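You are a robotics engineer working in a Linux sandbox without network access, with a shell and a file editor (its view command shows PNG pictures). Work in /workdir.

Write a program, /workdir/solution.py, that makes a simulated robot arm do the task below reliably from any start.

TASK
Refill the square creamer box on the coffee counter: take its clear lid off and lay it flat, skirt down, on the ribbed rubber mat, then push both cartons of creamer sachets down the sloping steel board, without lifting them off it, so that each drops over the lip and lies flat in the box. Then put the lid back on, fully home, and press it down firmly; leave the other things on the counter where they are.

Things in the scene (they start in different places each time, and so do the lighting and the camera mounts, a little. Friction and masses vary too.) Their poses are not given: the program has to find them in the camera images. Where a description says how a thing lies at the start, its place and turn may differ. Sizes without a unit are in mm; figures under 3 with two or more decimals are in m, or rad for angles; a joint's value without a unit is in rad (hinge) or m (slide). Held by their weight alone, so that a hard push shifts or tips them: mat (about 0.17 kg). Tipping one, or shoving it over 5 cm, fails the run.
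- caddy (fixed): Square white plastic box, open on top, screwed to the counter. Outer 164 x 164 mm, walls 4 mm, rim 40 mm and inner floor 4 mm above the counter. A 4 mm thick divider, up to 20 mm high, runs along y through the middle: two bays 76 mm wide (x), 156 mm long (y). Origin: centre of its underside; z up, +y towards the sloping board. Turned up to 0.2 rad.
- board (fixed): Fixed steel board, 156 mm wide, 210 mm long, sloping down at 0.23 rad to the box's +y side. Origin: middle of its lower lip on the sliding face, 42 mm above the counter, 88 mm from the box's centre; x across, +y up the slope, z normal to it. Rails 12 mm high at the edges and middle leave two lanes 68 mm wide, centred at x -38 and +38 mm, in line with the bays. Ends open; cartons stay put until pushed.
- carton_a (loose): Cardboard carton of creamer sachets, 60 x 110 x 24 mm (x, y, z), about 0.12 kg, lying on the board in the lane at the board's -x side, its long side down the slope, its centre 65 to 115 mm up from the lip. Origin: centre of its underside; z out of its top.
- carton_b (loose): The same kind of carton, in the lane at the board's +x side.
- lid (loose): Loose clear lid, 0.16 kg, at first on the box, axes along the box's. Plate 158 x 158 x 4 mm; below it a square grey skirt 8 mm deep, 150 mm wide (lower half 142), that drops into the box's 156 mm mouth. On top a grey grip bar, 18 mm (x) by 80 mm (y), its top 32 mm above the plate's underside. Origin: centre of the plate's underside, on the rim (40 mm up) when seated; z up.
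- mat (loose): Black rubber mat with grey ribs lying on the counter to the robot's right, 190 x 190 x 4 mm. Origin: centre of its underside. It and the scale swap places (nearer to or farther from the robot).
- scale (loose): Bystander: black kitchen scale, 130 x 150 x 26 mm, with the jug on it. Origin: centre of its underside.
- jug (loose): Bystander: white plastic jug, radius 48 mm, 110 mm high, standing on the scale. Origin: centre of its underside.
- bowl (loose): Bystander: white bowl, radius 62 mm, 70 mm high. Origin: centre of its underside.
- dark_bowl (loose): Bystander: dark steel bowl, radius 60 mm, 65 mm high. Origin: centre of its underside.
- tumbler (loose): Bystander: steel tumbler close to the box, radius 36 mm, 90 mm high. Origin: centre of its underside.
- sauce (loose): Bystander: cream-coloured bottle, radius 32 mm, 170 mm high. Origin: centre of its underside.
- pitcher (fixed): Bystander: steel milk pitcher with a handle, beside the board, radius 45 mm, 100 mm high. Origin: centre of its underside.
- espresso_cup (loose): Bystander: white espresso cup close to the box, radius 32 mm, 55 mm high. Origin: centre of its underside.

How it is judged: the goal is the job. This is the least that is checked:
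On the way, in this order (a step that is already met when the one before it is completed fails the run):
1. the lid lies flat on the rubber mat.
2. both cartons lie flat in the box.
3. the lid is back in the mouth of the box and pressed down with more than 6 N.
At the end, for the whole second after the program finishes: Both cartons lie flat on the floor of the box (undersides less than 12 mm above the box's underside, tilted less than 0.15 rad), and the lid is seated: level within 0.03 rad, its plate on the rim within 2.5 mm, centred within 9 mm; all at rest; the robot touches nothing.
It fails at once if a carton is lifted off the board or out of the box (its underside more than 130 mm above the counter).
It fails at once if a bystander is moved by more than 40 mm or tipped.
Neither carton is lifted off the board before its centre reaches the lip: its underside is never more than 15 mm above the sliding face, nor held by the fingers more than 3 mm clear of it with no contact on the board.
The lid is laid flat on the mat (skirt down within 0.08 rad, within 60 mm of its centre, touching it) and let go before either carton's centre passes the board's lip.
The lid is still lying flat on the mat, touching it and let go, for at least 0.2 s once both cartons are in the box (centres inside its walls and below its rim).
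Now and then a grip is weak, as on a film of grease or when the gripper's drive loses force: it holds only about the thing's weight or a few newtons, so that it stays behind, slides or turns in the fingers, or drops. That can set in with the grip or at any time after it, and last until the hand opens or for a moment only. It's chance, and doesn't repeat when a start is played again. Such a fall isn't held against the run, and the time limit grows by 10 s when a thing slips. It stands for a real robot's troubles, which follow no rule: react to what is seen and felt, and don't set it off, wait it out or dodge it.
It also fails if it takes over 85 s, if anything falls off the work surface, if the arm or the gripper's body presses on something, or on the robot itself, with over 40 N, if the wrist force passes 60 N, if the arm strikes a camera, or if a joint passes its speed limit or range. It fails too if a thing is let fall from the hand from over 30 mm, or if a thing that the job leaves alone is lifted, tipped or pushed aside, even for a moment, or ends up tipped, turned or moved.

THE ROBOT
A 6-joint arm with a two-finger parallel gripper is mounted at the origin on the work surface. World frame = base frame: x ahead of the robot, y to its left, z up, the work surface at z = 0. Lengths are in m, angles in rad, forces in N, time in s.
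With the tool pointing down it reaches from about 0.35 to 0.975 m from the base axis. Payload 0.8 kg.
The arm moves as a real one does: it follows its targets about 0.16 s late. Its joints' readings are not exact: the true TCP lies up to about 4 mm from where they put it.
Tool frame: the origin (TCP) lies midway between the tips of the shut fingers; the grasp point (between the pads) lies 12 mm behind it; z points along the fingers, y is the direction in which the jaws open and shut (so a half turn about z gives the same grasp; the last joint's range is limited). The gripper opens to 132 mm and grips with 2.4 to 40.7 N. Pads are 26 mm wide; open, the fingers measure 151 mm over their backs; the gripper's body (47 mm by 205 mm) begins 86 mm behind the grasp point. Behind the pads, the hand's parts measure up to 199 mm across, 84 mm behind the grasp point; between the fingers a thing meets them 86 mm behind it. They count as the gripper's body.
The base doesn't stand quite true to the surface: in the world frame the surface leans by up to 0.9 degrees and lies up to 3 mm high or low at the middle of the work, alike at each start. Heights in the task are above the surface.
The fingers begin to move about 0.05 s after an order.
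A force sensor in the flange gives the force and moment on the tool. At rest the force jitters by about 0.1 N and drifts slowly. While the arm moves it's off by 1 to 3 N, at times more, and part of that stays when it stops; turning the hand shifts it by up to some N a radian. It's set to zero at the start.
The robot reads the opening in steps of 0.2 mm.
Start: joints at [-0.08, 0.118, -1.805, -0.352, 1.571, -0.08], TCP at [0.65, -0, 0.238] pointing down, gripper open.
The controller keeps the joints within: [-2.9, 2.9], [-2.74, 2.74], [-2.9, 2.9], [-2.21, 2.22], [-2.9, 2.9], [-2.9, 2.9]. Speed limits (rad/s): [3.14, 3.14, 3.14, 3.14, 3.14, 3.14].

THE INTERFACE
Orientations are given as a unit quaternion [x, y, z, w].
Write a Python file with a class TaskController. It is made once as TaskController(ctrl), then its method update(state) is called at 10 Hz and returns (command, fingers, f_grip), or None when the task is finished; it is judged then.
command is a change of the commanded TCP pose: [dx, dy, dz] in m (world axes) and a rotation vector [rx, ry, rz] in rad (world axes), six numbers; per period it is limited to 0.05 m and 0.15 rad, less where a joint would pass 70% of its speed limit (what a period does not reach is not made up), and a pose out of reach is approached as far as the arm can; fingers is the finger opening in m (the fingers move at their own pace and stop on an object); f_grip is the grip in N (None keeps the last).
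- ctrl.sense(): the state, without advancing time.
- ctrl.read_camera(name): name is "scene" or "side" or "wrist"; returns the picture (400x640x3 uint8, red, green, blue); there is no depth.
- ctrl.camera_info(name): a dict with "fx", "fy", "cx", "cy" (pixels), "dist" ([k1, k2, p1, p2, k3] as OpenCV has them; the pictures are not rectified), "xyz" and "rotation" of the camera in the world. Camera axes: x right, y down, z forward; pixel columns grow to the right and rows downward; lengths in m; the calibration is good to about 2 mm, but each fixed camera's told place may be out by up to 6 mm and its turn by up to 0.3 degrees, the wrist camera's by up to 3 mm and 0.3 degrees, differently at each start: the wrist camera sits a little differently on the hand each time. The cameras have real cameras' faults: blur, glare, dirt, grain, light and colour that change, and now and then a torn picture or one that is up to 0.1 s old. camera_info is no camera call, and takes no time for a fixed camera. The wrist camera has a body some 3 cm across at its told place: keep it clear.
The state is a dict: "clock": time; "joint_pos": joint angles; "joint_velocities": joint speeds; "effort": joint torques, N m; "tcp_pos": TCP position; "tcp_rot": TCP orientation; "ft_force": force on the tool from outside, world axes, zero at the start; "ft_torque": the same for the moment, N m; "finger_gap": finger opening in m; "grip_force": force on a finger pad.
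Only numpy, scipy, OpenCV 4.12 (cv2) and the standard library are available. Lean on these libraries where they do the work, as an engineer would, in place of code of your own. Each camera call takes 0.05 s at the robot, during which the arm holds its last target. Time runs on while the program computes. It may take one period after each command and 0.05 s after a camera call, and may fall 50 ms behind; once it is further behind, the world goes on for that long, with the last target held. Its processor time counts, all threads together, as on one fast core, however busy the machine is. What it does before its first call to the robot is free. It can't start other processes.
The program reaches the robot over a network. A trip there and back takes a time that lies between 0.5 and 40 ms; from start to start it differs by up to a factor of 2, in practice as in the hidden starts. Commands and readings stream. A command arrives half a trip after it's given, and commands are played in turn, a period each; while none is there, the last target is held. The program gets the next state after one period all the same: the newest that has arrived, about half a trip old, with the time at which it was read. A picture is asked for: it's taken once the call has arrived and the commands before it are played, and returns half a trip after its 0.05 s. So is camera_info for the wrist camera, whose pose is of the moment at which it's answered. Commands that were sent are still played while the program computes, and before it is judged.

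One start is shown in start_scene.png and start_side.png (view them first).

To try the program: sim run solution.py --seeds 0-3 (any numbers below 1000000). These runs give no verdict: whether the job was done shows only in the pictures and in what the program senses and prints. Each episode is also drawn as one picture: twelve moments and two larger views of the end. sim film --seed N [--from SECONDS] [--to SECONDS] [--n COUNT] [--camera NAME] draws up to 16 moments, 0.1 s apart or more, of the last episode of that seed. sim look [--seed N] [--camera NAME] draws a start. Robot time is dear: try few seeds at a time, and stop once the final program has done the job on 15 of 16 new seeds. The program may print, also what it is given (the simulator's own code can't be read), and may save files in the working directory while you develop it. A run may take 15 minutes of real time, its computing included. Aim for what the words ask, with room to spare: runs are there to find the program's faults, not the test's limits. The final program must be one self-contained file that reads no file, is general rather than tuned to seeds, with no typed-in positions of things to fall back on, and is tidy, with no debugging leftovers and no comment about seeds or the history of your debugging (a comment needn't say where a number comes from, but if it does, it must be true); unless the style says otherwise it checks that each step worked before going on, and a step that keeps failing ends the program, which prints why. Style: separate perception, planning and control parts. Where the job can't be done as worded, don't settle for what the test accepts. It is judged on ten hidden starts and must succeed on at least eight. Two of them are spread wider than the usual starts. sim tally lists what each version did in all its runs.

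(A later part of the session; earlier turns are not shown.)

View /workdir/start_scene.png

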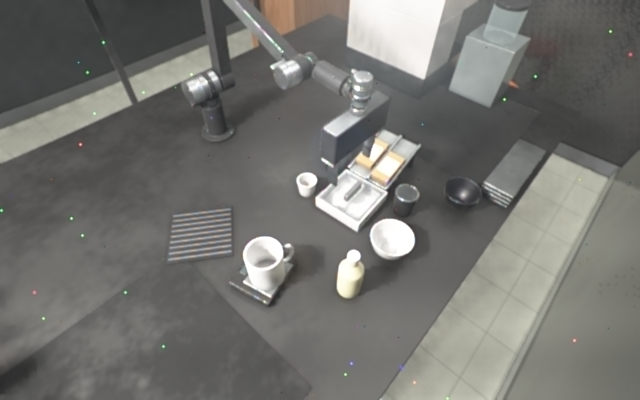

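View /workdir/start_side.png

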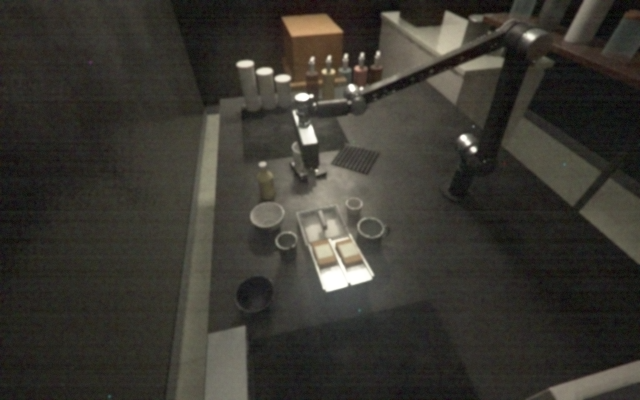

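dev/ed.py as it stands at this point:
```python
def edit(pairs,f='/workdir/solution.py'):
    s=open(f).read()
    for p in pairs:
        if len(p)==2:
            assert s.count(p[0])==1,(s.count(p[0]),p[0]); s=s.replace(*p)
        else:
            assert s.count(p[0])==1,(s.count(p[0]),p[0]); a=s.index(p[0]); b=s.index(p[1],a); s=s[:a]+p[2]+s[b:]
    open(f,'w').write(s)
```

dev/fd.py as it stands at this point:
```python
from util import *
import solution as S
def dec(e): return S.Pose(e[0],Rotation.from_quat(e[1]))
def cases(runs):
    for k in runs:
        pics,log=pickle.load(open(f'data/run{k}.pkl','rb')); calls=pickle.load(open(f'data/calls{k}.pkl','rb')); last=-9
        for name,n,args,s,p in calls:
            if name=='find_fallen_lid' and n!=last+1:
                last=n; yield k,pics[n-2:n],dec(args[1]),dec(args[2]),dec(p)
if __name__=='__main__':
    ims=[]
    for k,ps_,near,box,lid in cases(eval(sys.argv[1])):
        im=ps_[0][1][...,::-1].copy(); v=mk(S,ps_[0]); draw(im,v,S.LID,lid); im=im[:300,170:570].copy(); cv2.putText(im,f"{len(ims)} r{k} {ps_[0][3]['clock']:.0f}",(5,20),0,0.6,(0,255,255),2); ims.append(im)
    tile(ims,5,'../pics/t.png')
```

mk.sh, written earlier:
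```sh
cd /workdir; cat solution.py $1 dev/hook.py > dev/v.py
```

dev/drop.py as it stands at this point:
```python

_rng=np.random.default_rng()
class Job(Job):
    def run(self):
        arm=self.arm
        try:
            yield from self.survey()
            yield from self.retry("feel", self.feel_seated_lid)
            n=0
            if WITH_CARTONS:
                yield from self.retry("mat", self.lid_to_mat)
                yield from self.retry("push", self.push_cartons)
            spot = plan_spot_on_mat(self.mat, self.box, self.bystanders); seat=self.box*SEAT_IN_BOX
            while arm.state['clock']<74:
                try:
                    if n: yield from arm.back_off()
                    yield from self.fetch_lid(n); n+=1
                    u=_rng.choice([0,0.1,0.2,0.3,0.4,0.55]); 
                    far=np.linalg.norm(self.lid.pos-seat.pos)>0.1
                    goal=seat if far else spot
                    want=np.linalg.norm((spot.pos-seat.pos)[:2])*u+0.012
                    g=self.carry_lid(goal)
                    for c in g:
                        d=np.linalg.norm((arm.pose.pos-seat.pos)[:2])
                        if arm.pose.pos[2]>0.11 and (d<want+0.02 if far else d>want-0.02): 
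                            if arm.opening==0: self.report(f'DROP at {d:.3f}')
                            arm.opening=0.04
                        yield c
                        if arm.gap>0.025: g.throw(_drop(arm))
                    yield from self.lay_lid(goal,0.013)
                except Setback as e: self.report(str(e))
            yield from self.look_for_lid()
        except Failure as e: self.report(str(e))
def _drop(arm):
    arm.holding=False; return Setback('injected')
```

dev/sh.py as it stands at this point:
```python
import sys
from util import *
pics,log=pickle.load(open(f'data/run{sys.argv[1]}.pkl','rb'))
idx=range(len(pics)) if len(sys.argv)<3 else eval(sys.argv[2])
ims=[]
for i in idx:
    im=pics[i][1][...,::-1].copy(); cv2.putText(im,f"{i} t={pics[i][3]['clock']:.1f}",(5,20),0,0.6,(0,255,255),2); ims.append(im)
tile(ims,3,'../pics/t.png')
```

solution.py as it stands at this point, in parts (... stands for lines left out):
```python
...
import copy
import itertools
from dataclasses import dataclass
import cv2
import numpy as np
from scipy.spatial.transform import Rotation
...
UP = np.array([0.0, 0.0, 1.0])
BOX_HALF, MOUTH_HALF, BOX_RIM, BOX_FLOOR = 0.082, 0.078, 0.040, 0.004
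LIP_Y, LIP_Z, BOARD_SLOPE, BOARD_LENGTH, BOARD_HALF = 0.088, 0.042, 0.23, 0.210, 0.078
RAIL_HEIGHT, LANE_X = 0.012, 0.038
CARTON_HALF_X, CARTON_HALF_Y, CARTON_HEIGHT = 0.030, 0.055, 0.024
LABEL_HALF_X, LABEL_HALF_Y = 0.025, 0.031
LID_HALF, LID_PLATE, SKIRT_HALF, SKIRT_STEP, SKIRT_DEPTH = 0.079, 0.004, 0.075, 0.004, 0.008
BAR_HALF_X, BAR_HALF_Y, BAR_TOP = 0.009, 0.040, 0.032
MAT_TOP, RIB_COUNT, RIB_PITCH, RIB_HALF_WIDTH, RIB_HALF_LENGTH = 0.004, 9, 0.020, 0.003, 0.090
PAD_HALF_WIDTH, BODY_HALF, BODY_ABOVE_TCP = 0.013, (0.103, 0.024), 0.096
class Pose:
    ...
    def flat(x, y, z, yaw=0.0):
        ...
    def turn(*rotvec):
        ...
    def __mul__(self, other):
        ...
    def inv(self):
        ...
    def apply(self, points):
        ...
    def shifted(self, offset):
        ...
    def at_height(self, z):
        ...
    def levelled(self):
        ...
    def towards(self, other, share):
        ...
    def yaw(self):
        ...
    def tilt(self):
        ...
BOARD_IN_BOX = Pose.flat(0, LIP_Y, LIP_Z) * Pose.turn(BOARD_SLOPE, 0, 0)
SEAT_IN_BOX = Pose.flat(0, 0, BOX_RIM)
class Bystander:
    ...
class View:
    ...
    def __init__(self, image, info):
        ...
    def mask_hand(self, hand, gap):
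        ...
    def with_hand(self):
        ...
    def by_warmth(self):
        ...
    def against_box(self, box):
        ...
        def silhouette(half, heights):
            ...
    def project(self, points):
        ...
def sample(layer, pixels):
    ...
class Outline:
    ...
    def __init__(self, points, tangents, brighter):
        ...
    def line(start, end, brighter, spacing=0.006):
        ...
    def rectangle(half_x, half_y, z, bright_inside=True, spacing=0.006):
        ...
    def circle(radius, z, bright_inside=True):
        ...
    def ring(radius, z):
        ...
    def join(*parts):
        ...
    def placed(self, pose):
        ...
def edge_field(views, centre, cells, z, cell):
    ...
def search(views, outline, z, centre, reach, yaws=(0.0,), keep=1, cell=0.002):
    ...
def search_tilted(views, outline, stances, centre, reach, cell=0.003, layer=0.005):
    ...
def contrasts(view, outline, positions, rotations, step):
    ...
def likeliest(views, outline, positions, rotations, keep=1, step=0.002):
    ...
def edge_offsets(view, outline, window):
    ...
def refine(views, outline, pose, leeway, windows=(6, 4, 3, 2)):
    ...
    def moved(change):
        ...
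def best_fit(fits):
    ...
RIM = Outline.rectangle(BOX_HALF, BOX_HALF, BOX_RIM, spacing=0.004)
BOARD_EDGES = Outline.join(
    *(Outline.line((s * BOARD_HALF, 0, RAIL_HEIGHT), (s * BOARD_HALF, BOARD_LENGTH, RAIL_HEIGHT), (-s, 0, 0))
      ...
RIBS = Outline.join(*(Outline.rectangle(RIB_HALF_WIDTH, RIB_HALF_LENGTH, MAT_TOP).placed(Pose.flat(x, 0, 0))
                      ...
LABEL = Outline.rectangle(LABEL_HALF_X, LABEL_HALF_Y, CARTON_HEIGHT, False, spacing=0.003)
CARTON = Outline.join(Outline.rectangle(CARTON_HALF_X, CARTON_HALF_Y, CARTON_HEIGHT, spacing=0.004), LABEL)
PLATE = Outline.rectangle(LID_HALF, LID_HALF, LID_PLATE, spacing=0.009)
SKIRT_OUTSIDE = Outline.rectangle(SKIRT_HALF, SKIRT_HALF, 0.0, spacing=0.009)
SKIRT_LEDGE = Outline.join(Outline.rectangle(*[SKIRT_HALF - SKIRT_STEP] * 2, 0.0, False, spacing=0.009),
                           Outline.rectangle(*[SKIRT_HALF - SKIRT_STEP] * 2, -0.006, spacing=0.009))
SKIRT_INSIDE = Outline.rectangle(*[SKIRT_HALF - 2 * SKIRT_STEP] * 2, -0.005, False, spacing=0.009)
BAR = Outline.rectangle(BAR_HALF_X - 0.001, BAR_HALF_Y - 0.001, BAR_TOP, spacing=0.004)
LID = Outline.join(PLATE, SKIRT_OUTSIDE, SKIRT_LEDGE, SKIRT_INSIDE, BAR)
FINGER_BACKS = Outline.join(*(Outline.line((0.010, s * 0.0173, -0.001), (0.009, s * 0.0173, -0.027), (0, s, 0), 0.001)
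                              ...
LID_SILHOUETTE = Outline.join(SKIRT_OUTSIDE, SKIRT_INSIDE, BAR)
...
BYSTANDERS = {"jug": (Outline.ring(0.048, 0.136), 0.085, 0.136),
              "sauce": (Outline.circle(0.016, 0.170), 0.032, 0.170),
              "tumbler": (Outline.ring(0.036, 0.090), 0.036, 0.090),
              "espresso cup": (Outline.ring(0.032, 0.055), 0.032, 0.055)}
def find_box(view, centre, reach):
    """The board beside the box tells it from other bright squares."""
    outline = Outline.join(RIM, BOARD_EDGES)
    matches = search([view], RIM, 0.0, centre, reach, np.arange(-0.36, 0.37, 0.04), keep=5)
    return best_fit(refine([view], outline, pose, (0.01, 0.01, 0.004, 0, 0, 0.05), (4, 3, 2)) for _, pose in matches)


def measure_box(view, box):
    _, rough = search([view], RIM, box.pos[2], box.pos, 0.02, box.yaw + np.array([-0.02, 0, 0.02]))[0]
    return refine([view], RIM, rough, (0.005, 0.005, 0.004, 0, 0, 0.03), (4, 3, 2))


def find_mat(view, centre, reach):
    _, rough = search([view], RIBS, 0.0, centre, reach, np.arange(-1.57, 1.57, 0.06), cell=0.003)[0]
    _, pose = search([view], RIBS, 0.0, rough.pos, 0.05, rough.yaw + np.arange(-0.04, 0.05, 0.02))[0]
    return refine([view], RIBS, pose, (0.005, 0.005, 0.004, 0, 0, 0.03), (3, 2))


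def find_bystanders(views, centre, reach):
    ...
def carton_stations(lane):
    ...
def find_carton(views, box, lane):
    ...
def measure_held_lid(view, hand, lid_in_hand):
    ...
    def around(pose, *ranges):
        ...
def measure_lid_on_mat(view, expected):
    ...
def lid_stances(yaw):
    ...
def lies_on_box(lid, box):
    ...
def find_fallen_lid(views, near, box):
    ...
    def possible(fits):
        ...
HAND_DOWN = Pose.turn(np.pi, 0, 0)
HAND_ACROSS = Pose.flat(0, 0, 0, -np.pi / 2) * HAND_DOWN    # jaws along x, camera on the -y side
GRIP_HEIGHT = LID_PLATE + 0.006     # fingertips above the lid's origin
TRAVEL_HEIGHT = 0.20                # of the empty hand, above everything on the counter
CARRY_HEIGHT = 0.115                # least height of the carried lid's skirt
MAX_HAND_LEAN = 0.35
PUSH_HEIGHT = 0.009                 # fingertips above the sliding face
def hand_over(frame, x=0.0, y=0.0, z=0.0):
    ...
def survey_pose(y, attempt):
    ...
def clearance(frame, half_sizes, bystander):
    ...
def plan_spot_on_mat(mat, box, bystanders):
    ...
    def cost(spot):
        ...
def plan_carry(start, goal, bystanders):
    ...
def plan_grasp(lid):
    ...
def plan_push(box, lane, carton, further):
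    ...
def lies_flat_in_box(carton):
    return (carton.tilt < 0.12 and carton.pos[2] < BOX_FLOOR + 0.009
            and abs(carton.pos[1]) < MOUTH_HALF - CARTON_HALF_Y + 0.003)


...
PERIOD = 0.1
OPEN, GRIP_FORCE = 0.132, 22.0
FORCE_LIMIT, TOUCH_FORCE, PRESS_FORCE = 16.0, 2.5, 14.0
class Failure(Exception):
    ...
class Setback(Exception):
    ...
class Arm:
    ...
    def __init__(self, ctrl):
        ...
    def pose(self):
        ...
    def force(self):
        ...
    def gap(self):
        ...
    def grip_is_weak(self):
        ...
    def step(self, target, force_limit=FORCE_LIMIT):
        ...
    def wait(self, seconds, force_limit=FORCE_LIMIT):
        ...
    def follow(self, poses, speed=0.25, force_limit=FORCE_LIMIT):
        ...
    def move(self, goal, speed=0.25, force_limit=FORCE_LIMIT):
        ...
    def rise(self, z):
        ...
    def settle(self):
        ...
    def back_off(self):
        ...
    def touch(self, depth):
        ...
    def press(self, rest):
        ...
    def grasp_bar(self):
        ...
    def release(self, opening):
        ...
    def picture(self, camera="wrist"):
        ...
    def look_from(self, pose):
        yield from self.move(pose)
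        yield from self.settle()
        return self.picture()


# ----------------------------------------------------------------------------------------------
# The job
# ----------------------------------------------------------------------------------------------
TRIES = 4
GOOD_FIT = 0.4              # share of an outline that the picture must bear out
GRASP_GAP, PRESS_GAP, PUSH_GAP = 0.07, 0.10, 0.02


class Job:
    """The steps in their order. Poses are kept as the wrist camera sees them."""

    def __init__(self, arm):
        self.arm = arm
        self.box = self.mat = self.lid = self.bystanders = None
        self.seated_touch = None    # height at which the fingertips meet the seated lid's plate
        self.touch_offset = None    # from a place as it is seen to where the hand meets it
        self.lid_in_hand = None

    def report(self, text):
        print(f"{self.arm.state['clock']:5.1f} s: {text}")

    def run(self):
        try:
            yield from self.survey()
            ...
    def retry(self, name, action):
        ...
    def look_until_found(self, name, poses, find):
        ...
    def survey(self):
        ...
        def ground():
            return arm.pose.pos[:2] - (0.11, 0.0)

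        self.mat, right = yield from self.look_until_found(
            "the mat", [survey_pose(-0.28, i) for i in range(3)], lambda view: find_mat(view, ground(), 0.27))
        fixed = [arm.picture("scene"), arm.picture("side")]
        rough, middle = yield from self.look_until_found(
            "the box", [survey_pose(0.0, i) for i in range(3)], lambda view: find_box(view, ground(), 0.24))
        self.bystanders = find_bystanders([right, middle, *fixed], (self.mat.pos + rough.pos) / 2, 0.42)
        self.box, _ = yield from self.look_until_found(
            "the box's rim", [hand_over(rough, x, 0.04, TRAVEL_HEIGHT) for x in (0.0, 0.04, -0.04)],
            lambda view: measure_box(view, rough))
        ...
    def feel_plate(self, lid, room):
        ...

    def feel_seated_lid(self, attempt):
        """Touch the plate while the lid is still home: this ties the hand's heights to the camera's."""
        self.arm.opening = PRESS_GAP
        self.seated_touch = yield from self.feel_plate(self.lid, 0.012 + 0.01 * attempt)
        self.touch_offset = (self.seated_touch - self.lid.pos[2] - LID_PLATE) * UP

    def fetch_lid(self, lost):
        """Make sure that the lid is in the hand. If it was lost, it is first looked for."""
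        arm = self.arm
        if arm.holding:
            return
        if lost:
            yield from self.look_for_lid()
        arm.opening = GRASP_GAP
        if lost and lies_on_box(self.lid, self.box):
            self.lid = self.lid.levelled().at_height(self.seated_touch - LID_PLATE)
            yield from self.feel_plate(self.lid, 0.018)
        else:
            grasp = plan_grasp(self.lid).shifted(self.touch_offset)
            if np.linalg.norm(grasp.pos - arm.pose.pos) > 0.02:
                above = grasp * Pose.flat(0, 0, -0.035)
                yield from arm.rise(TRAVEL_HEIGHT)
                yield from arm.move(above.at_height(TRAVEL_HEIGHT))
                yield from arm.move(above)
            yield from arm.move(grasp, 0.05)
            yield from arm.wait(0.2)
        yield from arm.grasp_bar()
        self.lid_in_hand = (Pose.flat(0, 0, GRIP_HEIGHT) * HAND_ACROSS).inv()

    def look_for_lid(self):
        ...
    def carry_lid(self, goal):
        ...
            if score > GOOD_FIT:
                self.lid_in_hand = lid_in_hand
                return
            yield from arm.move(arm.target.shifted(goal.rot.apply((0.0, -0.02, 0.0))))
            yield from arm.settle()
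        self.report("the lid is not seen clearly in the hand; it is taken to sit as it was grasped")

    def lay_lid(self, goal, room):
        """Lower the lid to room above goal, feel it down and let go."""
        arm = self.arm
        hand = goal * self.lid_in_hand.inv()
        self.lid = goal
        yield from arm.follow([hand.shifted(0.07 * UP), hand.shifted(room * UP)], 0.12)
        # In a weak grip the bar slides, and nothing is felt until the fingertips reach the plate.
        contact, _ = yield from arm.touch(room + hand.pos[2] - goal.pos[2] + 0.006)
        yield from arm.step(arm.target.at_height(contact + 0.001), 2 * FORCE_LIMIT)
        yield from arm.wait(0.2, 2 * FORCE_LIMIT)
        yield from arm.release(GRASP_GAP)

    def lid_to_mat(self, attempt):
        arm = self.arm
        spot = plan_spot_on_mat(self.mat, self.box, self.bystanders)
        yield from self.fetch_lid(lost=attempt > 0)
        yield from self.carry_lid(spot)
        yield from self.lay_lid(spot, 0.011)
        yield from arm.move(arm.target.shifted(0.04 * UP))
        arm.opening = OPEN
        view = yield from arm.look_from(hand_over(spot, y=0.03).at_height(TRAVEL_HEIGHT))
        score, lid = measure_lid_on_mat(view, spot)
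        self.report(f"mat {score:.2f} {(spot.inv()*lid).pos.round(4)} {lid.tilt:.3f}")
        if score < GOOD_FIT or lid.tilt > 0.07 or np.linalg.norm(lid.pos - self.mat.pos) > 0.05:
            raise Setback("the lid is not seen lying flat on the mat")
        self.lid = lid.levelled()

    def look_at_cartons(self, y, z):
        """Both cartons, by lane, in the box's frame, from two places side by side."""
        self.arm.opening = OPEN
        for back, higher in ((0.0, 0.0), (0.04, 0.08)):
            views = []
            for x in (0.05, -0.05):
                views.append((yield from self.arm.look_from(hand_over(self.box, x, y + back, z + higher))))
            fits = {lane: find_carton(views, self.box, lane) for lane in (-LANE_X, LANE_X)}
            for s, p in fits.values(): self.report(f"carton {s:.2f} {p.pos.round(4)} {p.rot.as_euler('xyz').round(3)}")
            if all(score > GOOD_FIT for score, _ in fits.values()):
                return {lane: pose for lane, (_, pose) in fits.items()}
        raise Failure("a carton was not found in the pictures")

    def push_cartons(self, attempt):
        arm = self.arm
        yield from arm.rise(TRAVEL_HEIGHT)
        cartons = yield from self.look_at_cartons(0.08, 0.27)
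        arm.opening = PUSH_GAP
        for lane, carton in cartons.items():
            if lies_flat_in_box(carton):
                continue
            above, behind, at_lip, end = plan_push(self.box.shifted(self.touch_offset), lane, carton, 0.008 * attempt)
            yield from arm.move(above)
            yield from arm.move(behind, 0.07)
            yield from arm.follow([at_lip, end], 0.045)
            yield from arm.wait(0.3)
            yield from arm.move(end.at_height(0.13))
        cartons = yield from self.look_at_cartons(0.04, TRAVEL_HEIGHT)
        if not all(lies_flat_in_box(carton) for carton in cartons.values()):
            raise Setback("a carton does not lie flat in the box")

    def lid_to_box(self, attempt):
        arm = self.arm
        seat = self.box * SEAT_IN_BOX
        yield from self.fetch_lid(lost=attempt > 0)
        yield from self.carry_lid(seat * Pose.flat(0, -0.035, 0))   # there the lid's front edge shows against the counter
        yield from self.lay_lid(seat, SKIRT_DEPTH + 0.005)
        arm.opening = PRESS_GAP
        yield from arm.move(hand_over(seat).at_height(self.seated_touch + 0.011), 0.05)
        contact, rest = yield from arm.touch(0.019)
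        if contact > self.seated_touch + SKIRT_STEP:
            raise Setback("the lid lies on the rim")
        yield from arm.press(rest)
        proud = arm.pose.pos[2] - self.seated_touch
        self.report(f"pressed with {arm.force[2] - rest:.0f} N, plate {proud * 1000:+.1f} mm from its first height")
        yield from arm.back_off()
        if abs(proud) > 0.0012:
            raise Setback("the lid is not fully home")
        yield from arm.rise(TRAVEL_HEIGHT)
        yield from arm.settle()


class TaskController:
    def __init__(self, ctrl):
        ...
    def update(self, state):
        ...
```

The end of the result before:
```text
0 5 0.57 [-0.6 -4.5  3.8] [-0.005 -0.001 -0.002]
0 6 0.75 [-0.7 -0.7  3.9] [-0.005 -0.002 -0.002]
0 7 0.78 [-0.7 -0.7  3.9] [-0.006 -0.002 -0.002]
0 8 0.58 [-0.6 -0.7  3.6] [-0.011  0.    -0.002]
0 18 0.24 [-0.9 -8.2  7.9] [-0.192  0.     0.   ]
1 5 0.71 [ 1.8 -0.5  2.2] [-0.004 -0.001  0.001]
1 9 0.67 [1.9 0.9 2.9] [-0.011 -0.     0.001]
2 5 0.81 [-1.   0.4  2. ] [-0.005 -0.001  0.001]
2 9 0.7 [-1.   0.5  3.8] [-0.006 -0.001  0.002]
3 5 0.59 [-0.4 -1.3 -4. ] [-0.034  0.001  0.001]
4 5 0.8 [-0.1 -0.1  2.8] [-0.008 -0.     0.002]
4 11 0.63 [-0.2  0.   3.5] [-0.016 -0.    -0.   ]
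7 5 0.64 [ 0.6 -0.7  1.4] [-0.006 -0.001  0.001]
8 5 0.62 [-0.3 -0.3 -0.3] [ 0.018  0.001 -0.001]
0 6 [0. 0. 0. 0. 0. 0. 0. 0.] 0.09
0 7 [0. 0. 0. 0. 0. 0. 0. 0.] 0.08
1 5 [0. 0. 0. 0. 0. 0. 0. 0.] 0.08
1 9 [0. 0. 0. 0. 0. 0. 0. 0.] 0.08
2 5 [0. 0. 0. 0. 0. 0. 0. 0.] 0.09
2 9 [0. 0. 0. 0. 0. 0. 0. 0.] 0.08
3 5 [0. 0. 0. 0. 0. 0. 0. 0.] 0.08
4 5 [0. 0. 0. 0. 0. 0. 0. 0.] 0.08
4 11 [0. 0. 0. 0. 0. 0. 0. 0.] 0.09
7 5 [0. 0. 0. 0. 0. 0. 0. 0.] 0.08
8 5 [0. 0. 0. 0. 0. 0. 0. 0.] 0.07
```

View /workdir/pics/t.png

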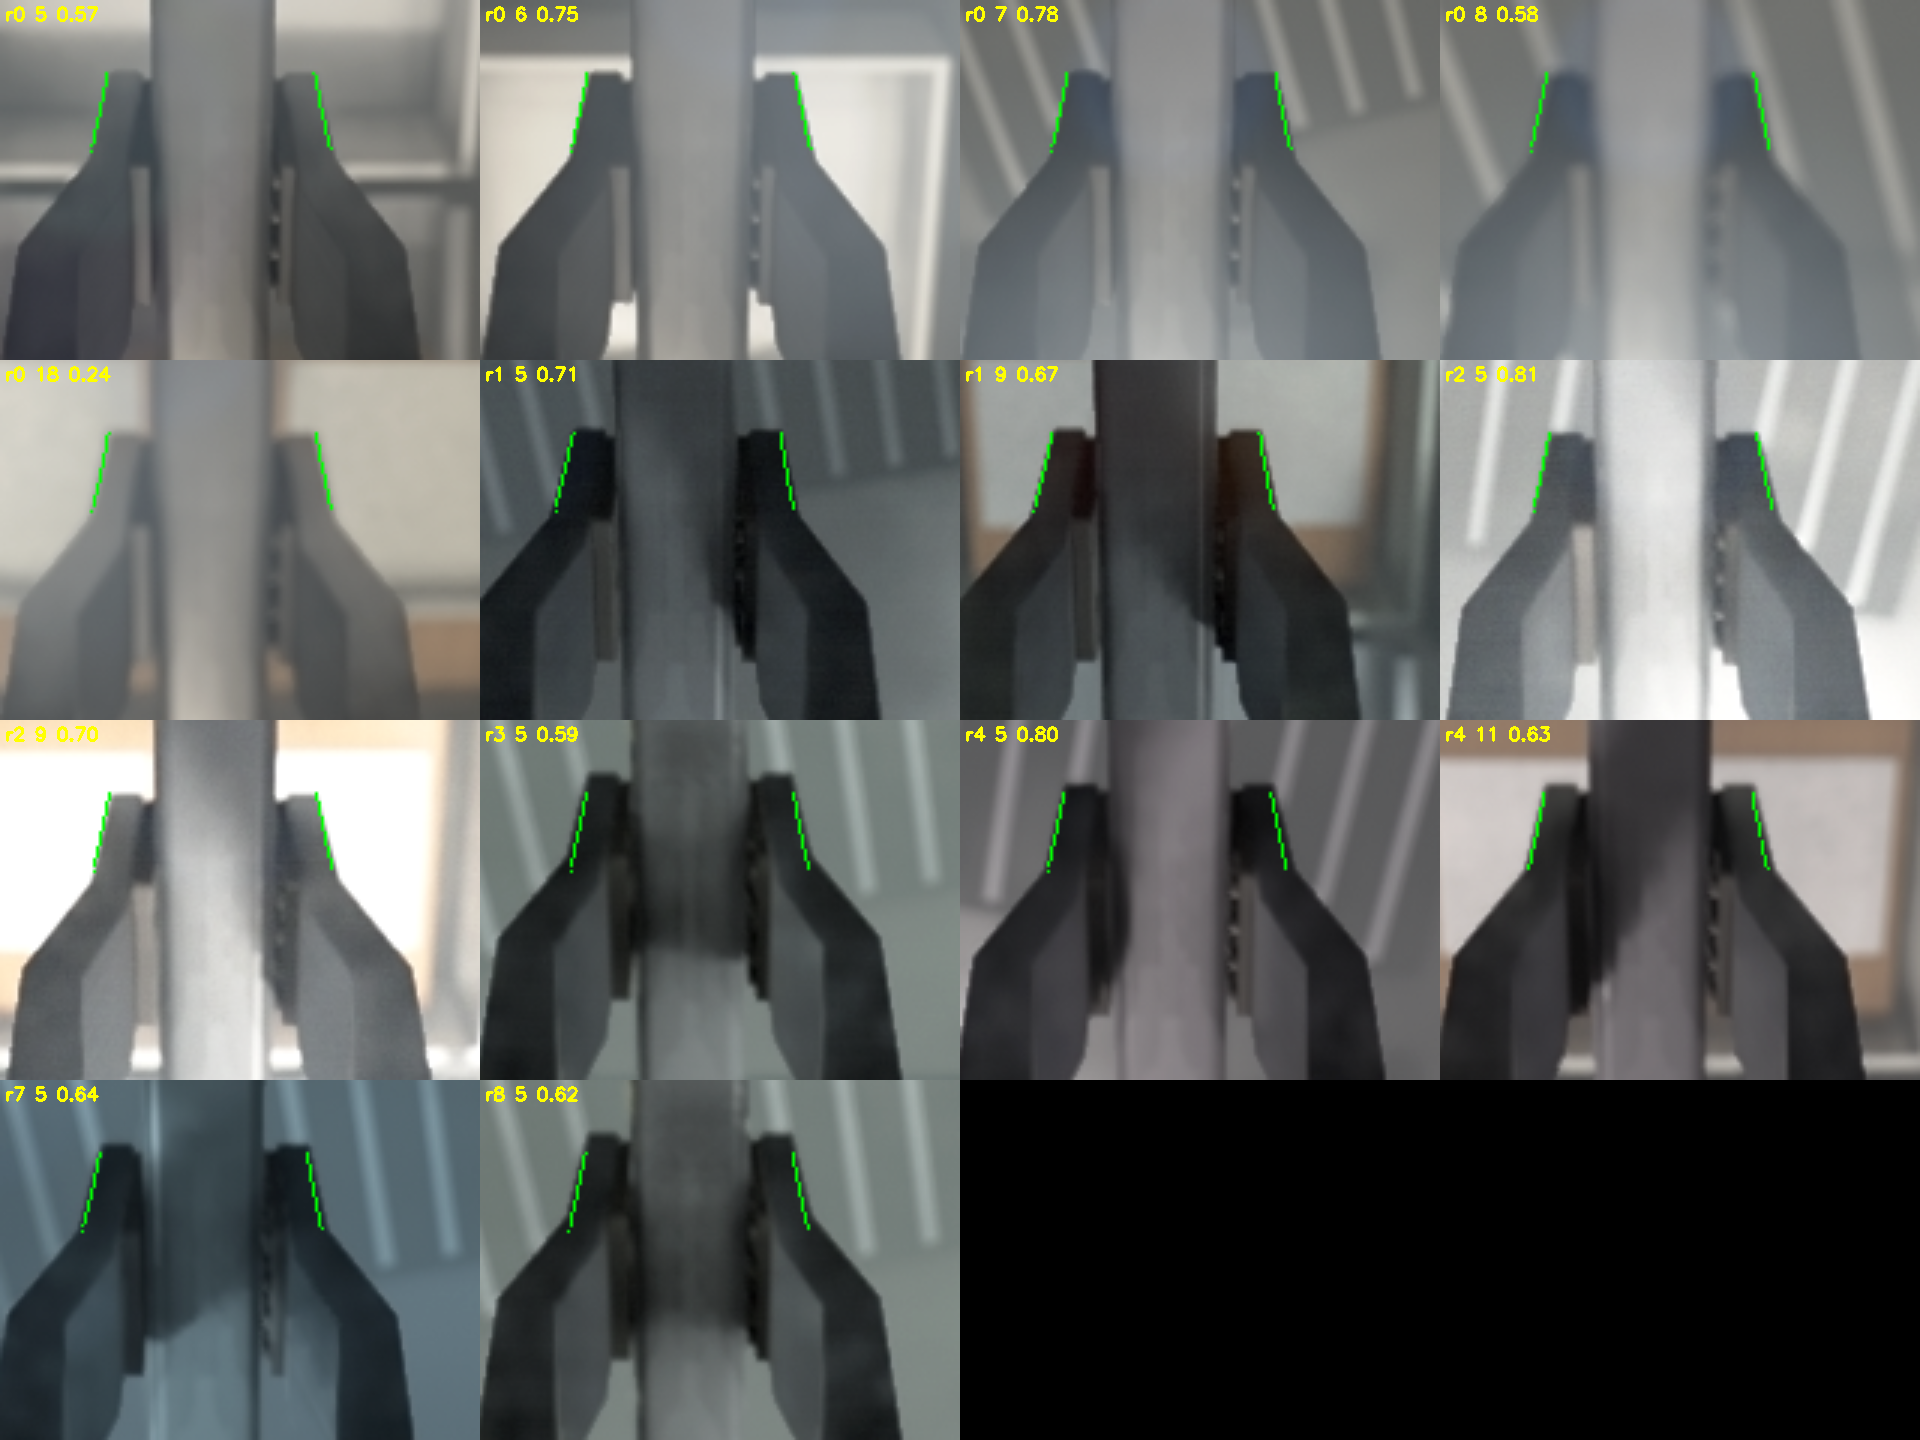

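```bash
cd /workdir/dev; python3 - <<'E'
from ed import edit
edit([
('def measure_box(','def find_mat','''def measure_box(views, box):
    _, rough = search(views, RIM, box.pos[2], box.pos, 0.02, box.yaw + np.array([-0.02, 0, 0.02]))[0]
    return refine(views, RIM, rough, (0.005, 0.005, 0.004, 0, 0, 0.03), (4, 3, 2))


'''),
('measure_box(view, rough)','measure_box([view], rough)'),
('carton.tilt < 0.12 and carton.pos[2] < BOX_FLOOR + 0.009','carton.tilt < 0.14 and carton.pos[2] < BOX_FLOOR + 0.006'),
('''        self.touch_offset = None    # from a place as it is seen to where the hand meets it
        self.lid_in_hand = None
''','''        self.lid_in_hand = None
        self.lid_is_lost = False    # set from a grasp until the lid is seen or felt at rest again

    @property
    def touch_offset(self):
        """From a place as it is seen to where the hand meets it."""
        return (self.seated_touch - self.box.pos[2] - BOX_RIM - LID_PLATE) * UP
'''),
('        self.touch_offset = (self.seated_touch - self.lid.pos[2] - LID_PLATE) * UP\n',''),
('    def fetch_lid(','    def lay_lid','''    def fetch_lid(self):
        """Grasp the lid and raise it a little. If it was lost, it is first looked for."""
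        arm = self.arm
        if self.lid_is_lost:
            yield from self.look_for_lid()
        arm.opening = GRASP_GAP
        if self.lid_is_lost and lies_on_box(self.lid, self.box):
            self.lid = self.lid.levelled().at_height(self.seated_touch - LID_PLATE)
            yield from self.feel_plate(self.lid, 0.018)
        else:
            yield from self.reach_for(plan_grasp(self.lid).shifted(self.touch_offset))
        grasp = arm.target
        self.lid_is_lost, self.lid_in_hand = True, hand_over(Pose.flat(0, 0, GRIP_HEIGHT)).inv()
        yield from arm.grasp_bar()
        yield from arm.move(grasp.shifted(0.012 * UP), 0.04)
        if arm.grip_is_weak:
            yield from arm.move(grasp, 0.04)
            yield from arm.wait(0.2)
            yield from arm.release(GRASP_GAP)
            self.lid, self.lid_is_lost = (grasp * self.lid_in_hand).shifted(-self.touch_offset), False
            raise Setback("the grip is weak, so the lid was put back")

    def reach_for(self, grasp):
        arm = self.arm
        if np.linalg.norm(grasp.pos - arm.pose.pos) > 0.03:
            above = grasp * Pose.flat(0, 0, -0.035)
            yield from arm.rise(TRAVEL_HEIGHT)
            yield from arm.move(above.at_height(TRAVEL_HEIGHT))
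            yield from arm.move(above)
        yield from arm.move(grasp, 0.05)
        yield from arm.wait(0.2)

    def look_for_lid(self):
        """Search where the lid was last known, then before and behind that place."""
        arm = self.arm
        yield from arm.release(GRASP_GAP)
        yield from arm.rise(TRAVEL_HEIGHT)
        arm.opening = OPEN
        fits = []
        for y in (0.0, -0.09, 0.09):
            near = self.lid.levelled().at_height(0.0) * Pose.flat(0.0, y, 0.0)
            views = yield from arm.look_in_stereo(near, 0.01, 0.26)
            fits.append(find_fallen_lid(views, near, self.box))
            score, lid = best_fit(fits)
            self.report(f"fallen {score:.2f} {lid.pos.round(4)} {lid.rot.as_euler('xyz').round(3)}")
            # The bare box passes for a poorly seen lid, so a poor fit counts only close to the expected place.
            if score > CLEAR_FIT or (score > GOOD_FIT and np.linalg.norm((lid.pos - self.lid.pos)[:2]) < 0.05):
                break
        if score < GOOD_FIT:
            raise Failure("the lid was not found after it left the hand")
        self.lid = lid

    def carry_lid(self, goal):
        """Carry the lid to above goal, and see how it sits in the hand by then."""
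        arm = self.arm
        if not arm.holding:
            yield from self.fetch_lid()
        to_hand = self.lid_in_hand.inv()
        route = [lid * to_hand for lid in plan_carry(arm.target * self.lid_in_hand, goal, self.bystanders)]
        try:
            yield from arm.rise(route[0].pos[2])
            yield from arm.follow(route, 0.18)
            yield from arm.settle()
        finally:
            self.lid = arm.pose * self.lid_in_hand
        for back in (0.0, 0.02):
            if back:
                yield from arm.move(arm.target.shifted(goal.rot.apply((0.0, -back, 0.0))))
                yield from arm.settle()
            view = arm.picture()
            score, lid_in_hand = measure_held_lid(view, arm.pose, self.lid_in_hand)
            self.report(f"held {score:.2f} {lid_in_hand.pos.round(4)} {(arm.pose*lid_in_hand).rot.as_euler('xyz').round(3)}")
            if score > GOOD_FIT:
                self.lid_in_hand = lid_in_hand
                return
        self.report("the lid is not seen clearly in the hand; it is taken to sit as it was grasped")

'''),
('[hand.shifted(0.07 * UP), hand.shifted(room * UP)], 0.12','[hand.at_height(arm.target.pos[2]), hand.shifted(room * UP)], 0.12'),
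('        yield from self.fetch_lid(lost=attempt > 0)\n        yield from self.carry_lid(spot)','        yield from self.carry_lid(spot)'),
('        self.lid = lid.levelled()\n','        self.lid, self.lid_is_lost = lid.levelled(), False\n'),
('''        yield from self.settle()
        return self.picture()
''','''        yield from self.settle()
        return self.picture()

    def look_in_stereo(self, frame, y, z):
        """Two pictures from places side by side above a frame."""
        views = []
        for x in (0.05, -0.05):
            views.append((yield from self.look_from(hand_over(frame, x, y, z))))
        return views
'''),
('    def look_at_cartons','        arm.opening = PUSH_GAP','''    def look_at_cartons(self, y, z):
        """Both cartons, by lane, in the box's frame, and the pictures that show them."""
        self.arm.opening = OPEN
        for back, higher in ((0.0, 0.0), (0.04, 0.08)):
            views = yield from self.arm.look_in_stereo(self.box, y + back, z + higher)
            fits = {lane: find_carton(views, self.box, lane) for lane in (-LANE_X, LANE_X)}
            for s, p in fits.values(): self.report(f"carton {s:.2f} {p.pos.round(4)} {p.rot.as_euler('xyz').round(3)}")
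            if all(score > GOOD_FIT for score, _ in fits.values()):
                return {lane: pose for lane, (_, pose) in fits.items()}, views
        raise Failure("a carton was not found in the pictures")

    def push_cartons(self, attempt):
        arm = self.arm
        yield from arm.rise(TRAVEL_HEIGHT)
        cartons, _ = yield from self.look_at_cartons(0.08, 0.27)
'''),
('cartons = yield from self.look_at_cartons(0.04','cartons, views = yield from self.look_at_cartons(0.04'),
('''            raise Setback("a carton does not lie flat in the box")
''','''            raise Setback("a carton does not lie flat in the box")
        score, box = measure_box(views, self.box)   # the bare rim, in stereo: the best aim for the lid
        self.report(f"box {score:.2f} {(self.box.inv()*box).pos.round(4)} {box.yaw-self.box.yaw:.3f}")
        if score > CLEAR_FIT:
            self.box = box
'''),
('        yield from self.fetch_lid(lost=attempt > 0)\n','        yield from self.lay_lid(seat','''        # The lid is looked at short of the box, where its front edge shows against the dark counter.
        yield from self.carry_lid(seat * Pose.flat(0, -0.05, 0))
'''),
('''        if contact > self.seated_touch + SKIRT_STEP:
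''','''        self.lid, self.lid_is_lost = seat.shifted((contact - self.seated_touch) * UP), False
        if contact > self.seated_touch + SKIRT_STEP:
'''),
('GOOD_FIT = 0.4              # share','GOOD_FIT, CLEAR_FIT = 0.4, 0.6      # share'),
])
E
sed -i 's/yield from self.fetch_lid(n); n+=1/n+=1; yield from self.fetch_lid()/' drop.py; (echo WITH_CARTONS=False; cat drop.py) > d0.py; (echo WITH_CARTONS=True; cat drop.py) > d1.py
cd ..; sh dev/mk.sh dev/d0.py; sim run dev/v.py --seeds 8,9; sh dev/mk.sh; sim run dev/v.py --seeds 10-13
```

```text
seed 8: ran (82.98 s, 3.65 s of it while the program computed)
  peaks (forces smoothed over 0.04 s; joint_speed as a share of its limit): {'wrist_N': 13.38, 'joint_speed': 0.59}
  printed:
     10.8 s: feel: worked
     13.8 s: DROP at 0.161
     14.1 s: injected
     18.1 s: fallen 0.85 [ 0.4361 -0.2516  0.011 ] [-0.015  0.008  0.158]
     23.2 s: DROP at 0.190
     23.5 s: injected
     27.4 s: fallen 0.89 [ 0.4551 -0.1928  0.0323] [ 0.207 -0.094  0.21 ]
     32.7 s: DROP at 0.073
     33.0 s: injected
     36.8 s: fallen 0.53 [ 0.5198 -0.0473  0.0381] [ 0.097 -0.106  0.057]
     42.8 s: DROP at 0.034
     43.1 s: injected
     46.8 s: fallen 0.83 [ 0.4734 -0.2005  0.0307] [ 0.248 -0.042  0.127]
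     52.5 s: DROP at 0.043
     52.8 s: injected
     56.5 s: fallen 0.47 [ 0.5195 -0.0623  0.031 ] [-0.071 -0.18   0.058]
     62.5 s: DROP at 0.035
     62.8 s: injected
     66.5 s: fallen 0.52 [ 0.4865 -0.2287  0.0448] [ 0.002 -0.025  0.084]
     69.8 s: fallen 0.52 [ 0.4865 -0.2287  0.0448] [ 0.002 -0.025  0.084]
     73.4 s: fallen 0.52 [ 0.4865 -0.2287  0.0448] [ 0.002 -0.025  0.084]
     77.2 s: the fingers closed to 0 mm, not on the lid's bar
     81.3 s: fallen 0.48 [ 0.4845 -0.2283  0.0454] [-0.016 -0.128  0.079]
    saved run 9
seed 9: ran (89.21 s, 3.68 s of it while the program computed)
  peaks (forces smoothed over 0.04 s; joint_speed as a share of its limit): {'wrist_N': 11.95, 'joint_speed': 0.56}
  printed:
     11.0 s: feel: worked
     13.8 s: DROP at 0.127
     14.1 s: injected
     18.9 s: fallen 0.84 [ 0.6034 -0.1977  0.0107] [-0.021 -0.003  0.182]
     24.1 s: DROP at 0.124
     24.4 s: injected
     28.5 s: fallen 0.69 [ 0.5984 -0.0136  0.0454] [0.086 0.061 0.101]
     33.8 s: DROP at 0.072
     34.1 s: injected
     38.2 s: fallen 0.85 [ 0.5931 -0.1162  0.0276] [0.257 0.022 0.003]
     43.6 s: DROP at 0.050
     43.9 s: injected
     48.1 s: fallen 0.43 [0.5814 0.0342 0.0417] [ 0.274 -0.181 -0.012]
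     53.7 s: DROP at 0.090
     54.0 s: injected
     58.4 s: fallen 0.82 [ 0.5925 -0.1453  0.0075] [-0.001 -0.006 -0.051]
     63.0 s: the grip is weak, so the lid was put back
     66.3 s: DROP at 0.054
     66.6 s: injected
     70.7 s: fallen 0.40 [0.5841 0.0253 0.0279] [-0.046 -0.22   0.048]
     73.8 s: fallen 0.40 [0.5841 0.0253 0.0279] [-0.046 -0.22   0.048]
     77.3 s: fallen 0.46 [0.5823 0.0303 0.0398] [ 0.18  -0.214  0.043]
     83.2 s: DROP at 0.035
     83.5 s: injected
    saved run 10
     87.5 s: fallen 0.83 [ 0.6025 -0.0957  0.0299] [ 0.346 -0.006  0.111]
    saved run 11
seed 8 drawn, picture: /workdir/pics/film_20_8.png
seed 9 drawn, picture: /workdir/pics/film_20_9.png
2 run
seed 10: ran (57.28 s, 0.98 s of it while the program computed)
  peaks (forces smoothed over 0.04 s; joint_speed as a share of its limit): {'wrist_N': 16.05, 'joint_speed': 0.38}
  printed:
     10.9 s: feeling the lid: worked
     14.8 s: held 0.73 [ 0.0003 -0.0018  0.0098] [-0.012 -0.003  0.216]
     20.2 s: mat 0.65 [ 0.0027 -0.0018  0.0016] 0.007
     20.2 s: laying the lid on the mat: worked
     23.4 s: carton 0.97 [-0.0375  0.1851  0.0594] [ 0.213 -0.008  0.001]
     23.4 s: carton 0.97 [0.0384 0.1765 0.0585] [ 0.204 -0.002 -0.023]
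     40.3 s: carton 0.97 [-0.0382  0.0196  0.0007] [-0.036  0.038  0.001]
     40.3 s: carton 0.97 [0.04   0.0201 0.0006] [-0.033 -0.021 -0.006]
     40.3 s: box 1.00 [ 0.0001 -0.0001 -0.003 ] -0.001
     40.3 s: pushing the cartons in: worked
     47.2 s: held 0.67 [-0.0009 -0.002   0.0126] [-0.012  0.001  0.154]
     54.0 s: pressed with 13 N, plate -0.2 mm from its first height
     56.0 s: putting the lid back: worked
     56.0 s: done
    saved run 12
seed 11: ran (59.17 s, 0.96 s of it while the program computed)
  peaks (forces smoothed over 0.04 s; joint_speed as a share of its limit): {'wrist_N': 15.4, 'joint_speed': 0.4}
  printed:
     11.2 s: feeling the lid: worked
     15.6 s: held 0.68 [0.0005 0.0016 0.0098] [ 0.002 -0.    -0.39 ]
     21.1 s: mat 0.64 [0.0018 0.     0.0004] 0.016
     21.1 s: laying the lid on the mat: worked
     24.4 s: carton 0.97 [-0.0372  0.1657  0.0548] [0.207 0.    0.021]
     24.4 s: carton 0.97 [0.0393 0.1769 0.0578] [ 0.204 -0.008 -0.002]
     40.8 s: carton 0.97 [-0.038   0.0194  0.0025] [-0.044  0.034  0.001]
     40.8 s: carton 0.97 [ 0.0398  0.02   -0.0005] [-0.05  -0.035 -0.007]
     40.8 s: box 1.00 [ 0.      0.0004 -0.0028] 0.000
     40.8 s: pushing the cartons in: worked
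     48.0 s: held 0.62 [0.0002 0.0016 0.0123] [ 0.005 -0.    -0.189]
     55.9 s: pressed with 12 N, plate -0.3 mm from its first height
     57.9 s: putting the lid back: worked
     57.9 s: done
    saved run 13
seed 12: ran (59.38 s, 0.93 s of it while the program computed)
  peaks (forces smoothed over 0.04 s; joint_speed as a share of its limit): {'wrist_N': 16.58, 'joint_speed': 0.48}
  printed:
     11.3 s: feeling the lid: worked
     15.5 s: held 0.77 [ 0.0001 -0.0002  0.0062] [ 0.001 -0.001  0.007]
     20.6 s: mat 0.60 [ 0.0028 -0.0007  0.0017] 0.007
     20.6 s: laying the lid on the mat: worked
     24.2 s: carton 0.97 [-0.04    0.1648  0.0537] [ 0.214 -0.011 -0.004]
     24.2 s: carton 0.97 [0.0382 0.1974 0.0625] [ 0.219 -0.007 -0.022]
     41.5 s: carton 0.97 [-0.0392  0.0201 -0.001 ] [-0.011 -0.002 -0.004]
     41.5 s: carton 0.97 [0.0409 0.0198 0.    ] [-0.037 -0.046 -0.009]
     41.5 s: box 1.00 [ 0.      0.0002 -0.0033] -0.001
     41.5 s: pushing the cartons in: worked
     49.4 s: held 0.64 [-0.0008 -0.0003  0.0088] [ 0.    -0.001 -0.138]
     56.1 s: pressed with 15 N, plate +0.2 mm from its first height
     58.1 s: putting the lid back: worked
     58.1 s: done
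    saved run 14
seed 13: ran (60.49 s, 0.97 s of it while the program computed)
  peaks (forces smoothed over 0.04 s; joint_speed as a share of its limit): {'wrist_N': 14.06, 'joint_speed': 0.52}
  printed:
     11.2 s: feeling the lid: worked
     16.2 s: held 0.71 [-0.0023  0.0018  0.0058] [-0.006 -0.     0.326]
     21.5 s: mat 0.66 [ 0.0014 -0.0025  0.0028] 0.015
     21.5 s: laying the lid on the mat: worked
     25.6 s: carton 0.96 [-0.0413  0.1747  0.0551] [0.226 0.019 0.001]
     25.6 s: carton 0.97 [0.0384 0.1582 0.0519] [ 0.2   -0.023 -0.007]
     42.0 s: carton 0.96 [-0.0409  0.0208 -0.0002] [-0.02   0.037  0.   ]
     42.0 s: carton 0.97 [ 0.0389  0.0208 -0.001 ] [-0.033 -0.024 -0.007]
     42.0 s: box 1.00 [-0.0002  0.0006 -0.0026] 0.001
     42.0 s: pushing the cartons in: worked
     50.9 s: held 0.67 [-0.0023  0.0019  0.0073] [-0.016  0.002 -0.096]
     57.2 s: pressed with 13 N, plate -0.1 mm from its first height
     59.2 s: putting the lid back: worked
     59.2 s: done
    saved run 15
seed 10 drawn, picture: /workdir/pics/film_24_10.png
seed 11 drawn, picture: /workdir/pics/film_24_11.png
seed 12 drawn, picture: /workdir/pics/film_24_12.png
seed 13 drawn, picture: /workdir/pics/film_24_13.png
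4 run
```

```bash
cd /workdir/dev; python3 - <<'E'
from fd import *
ims=[]
for k,ps_,near,box,lid in cases((9,11)):
    t=ps_[0][3]['clock']
    if (k==9 and (t>55 or 35<t<38)) or (k==11 and (46<t<49 or 68<t<78)):
        for p in ps_[:1]:
            im=p[1][...,::-1].copy(); v=mk(S,p); draw(im,v,S.LID_SILHOUETTE,lid); cv2.putText(im,f"r{k} {t:.0f}",(5,20),0,0.6,(0,255,255),2); ims.append(im)
tile(ims,3,'../pics/t.png')
E
cd ..; sim film --seed 8 --from 62.3 --to 64 --n 12
```

View /workdir/pics/t.png

```text
picture: /workdir/pics/part_0_8.png
```

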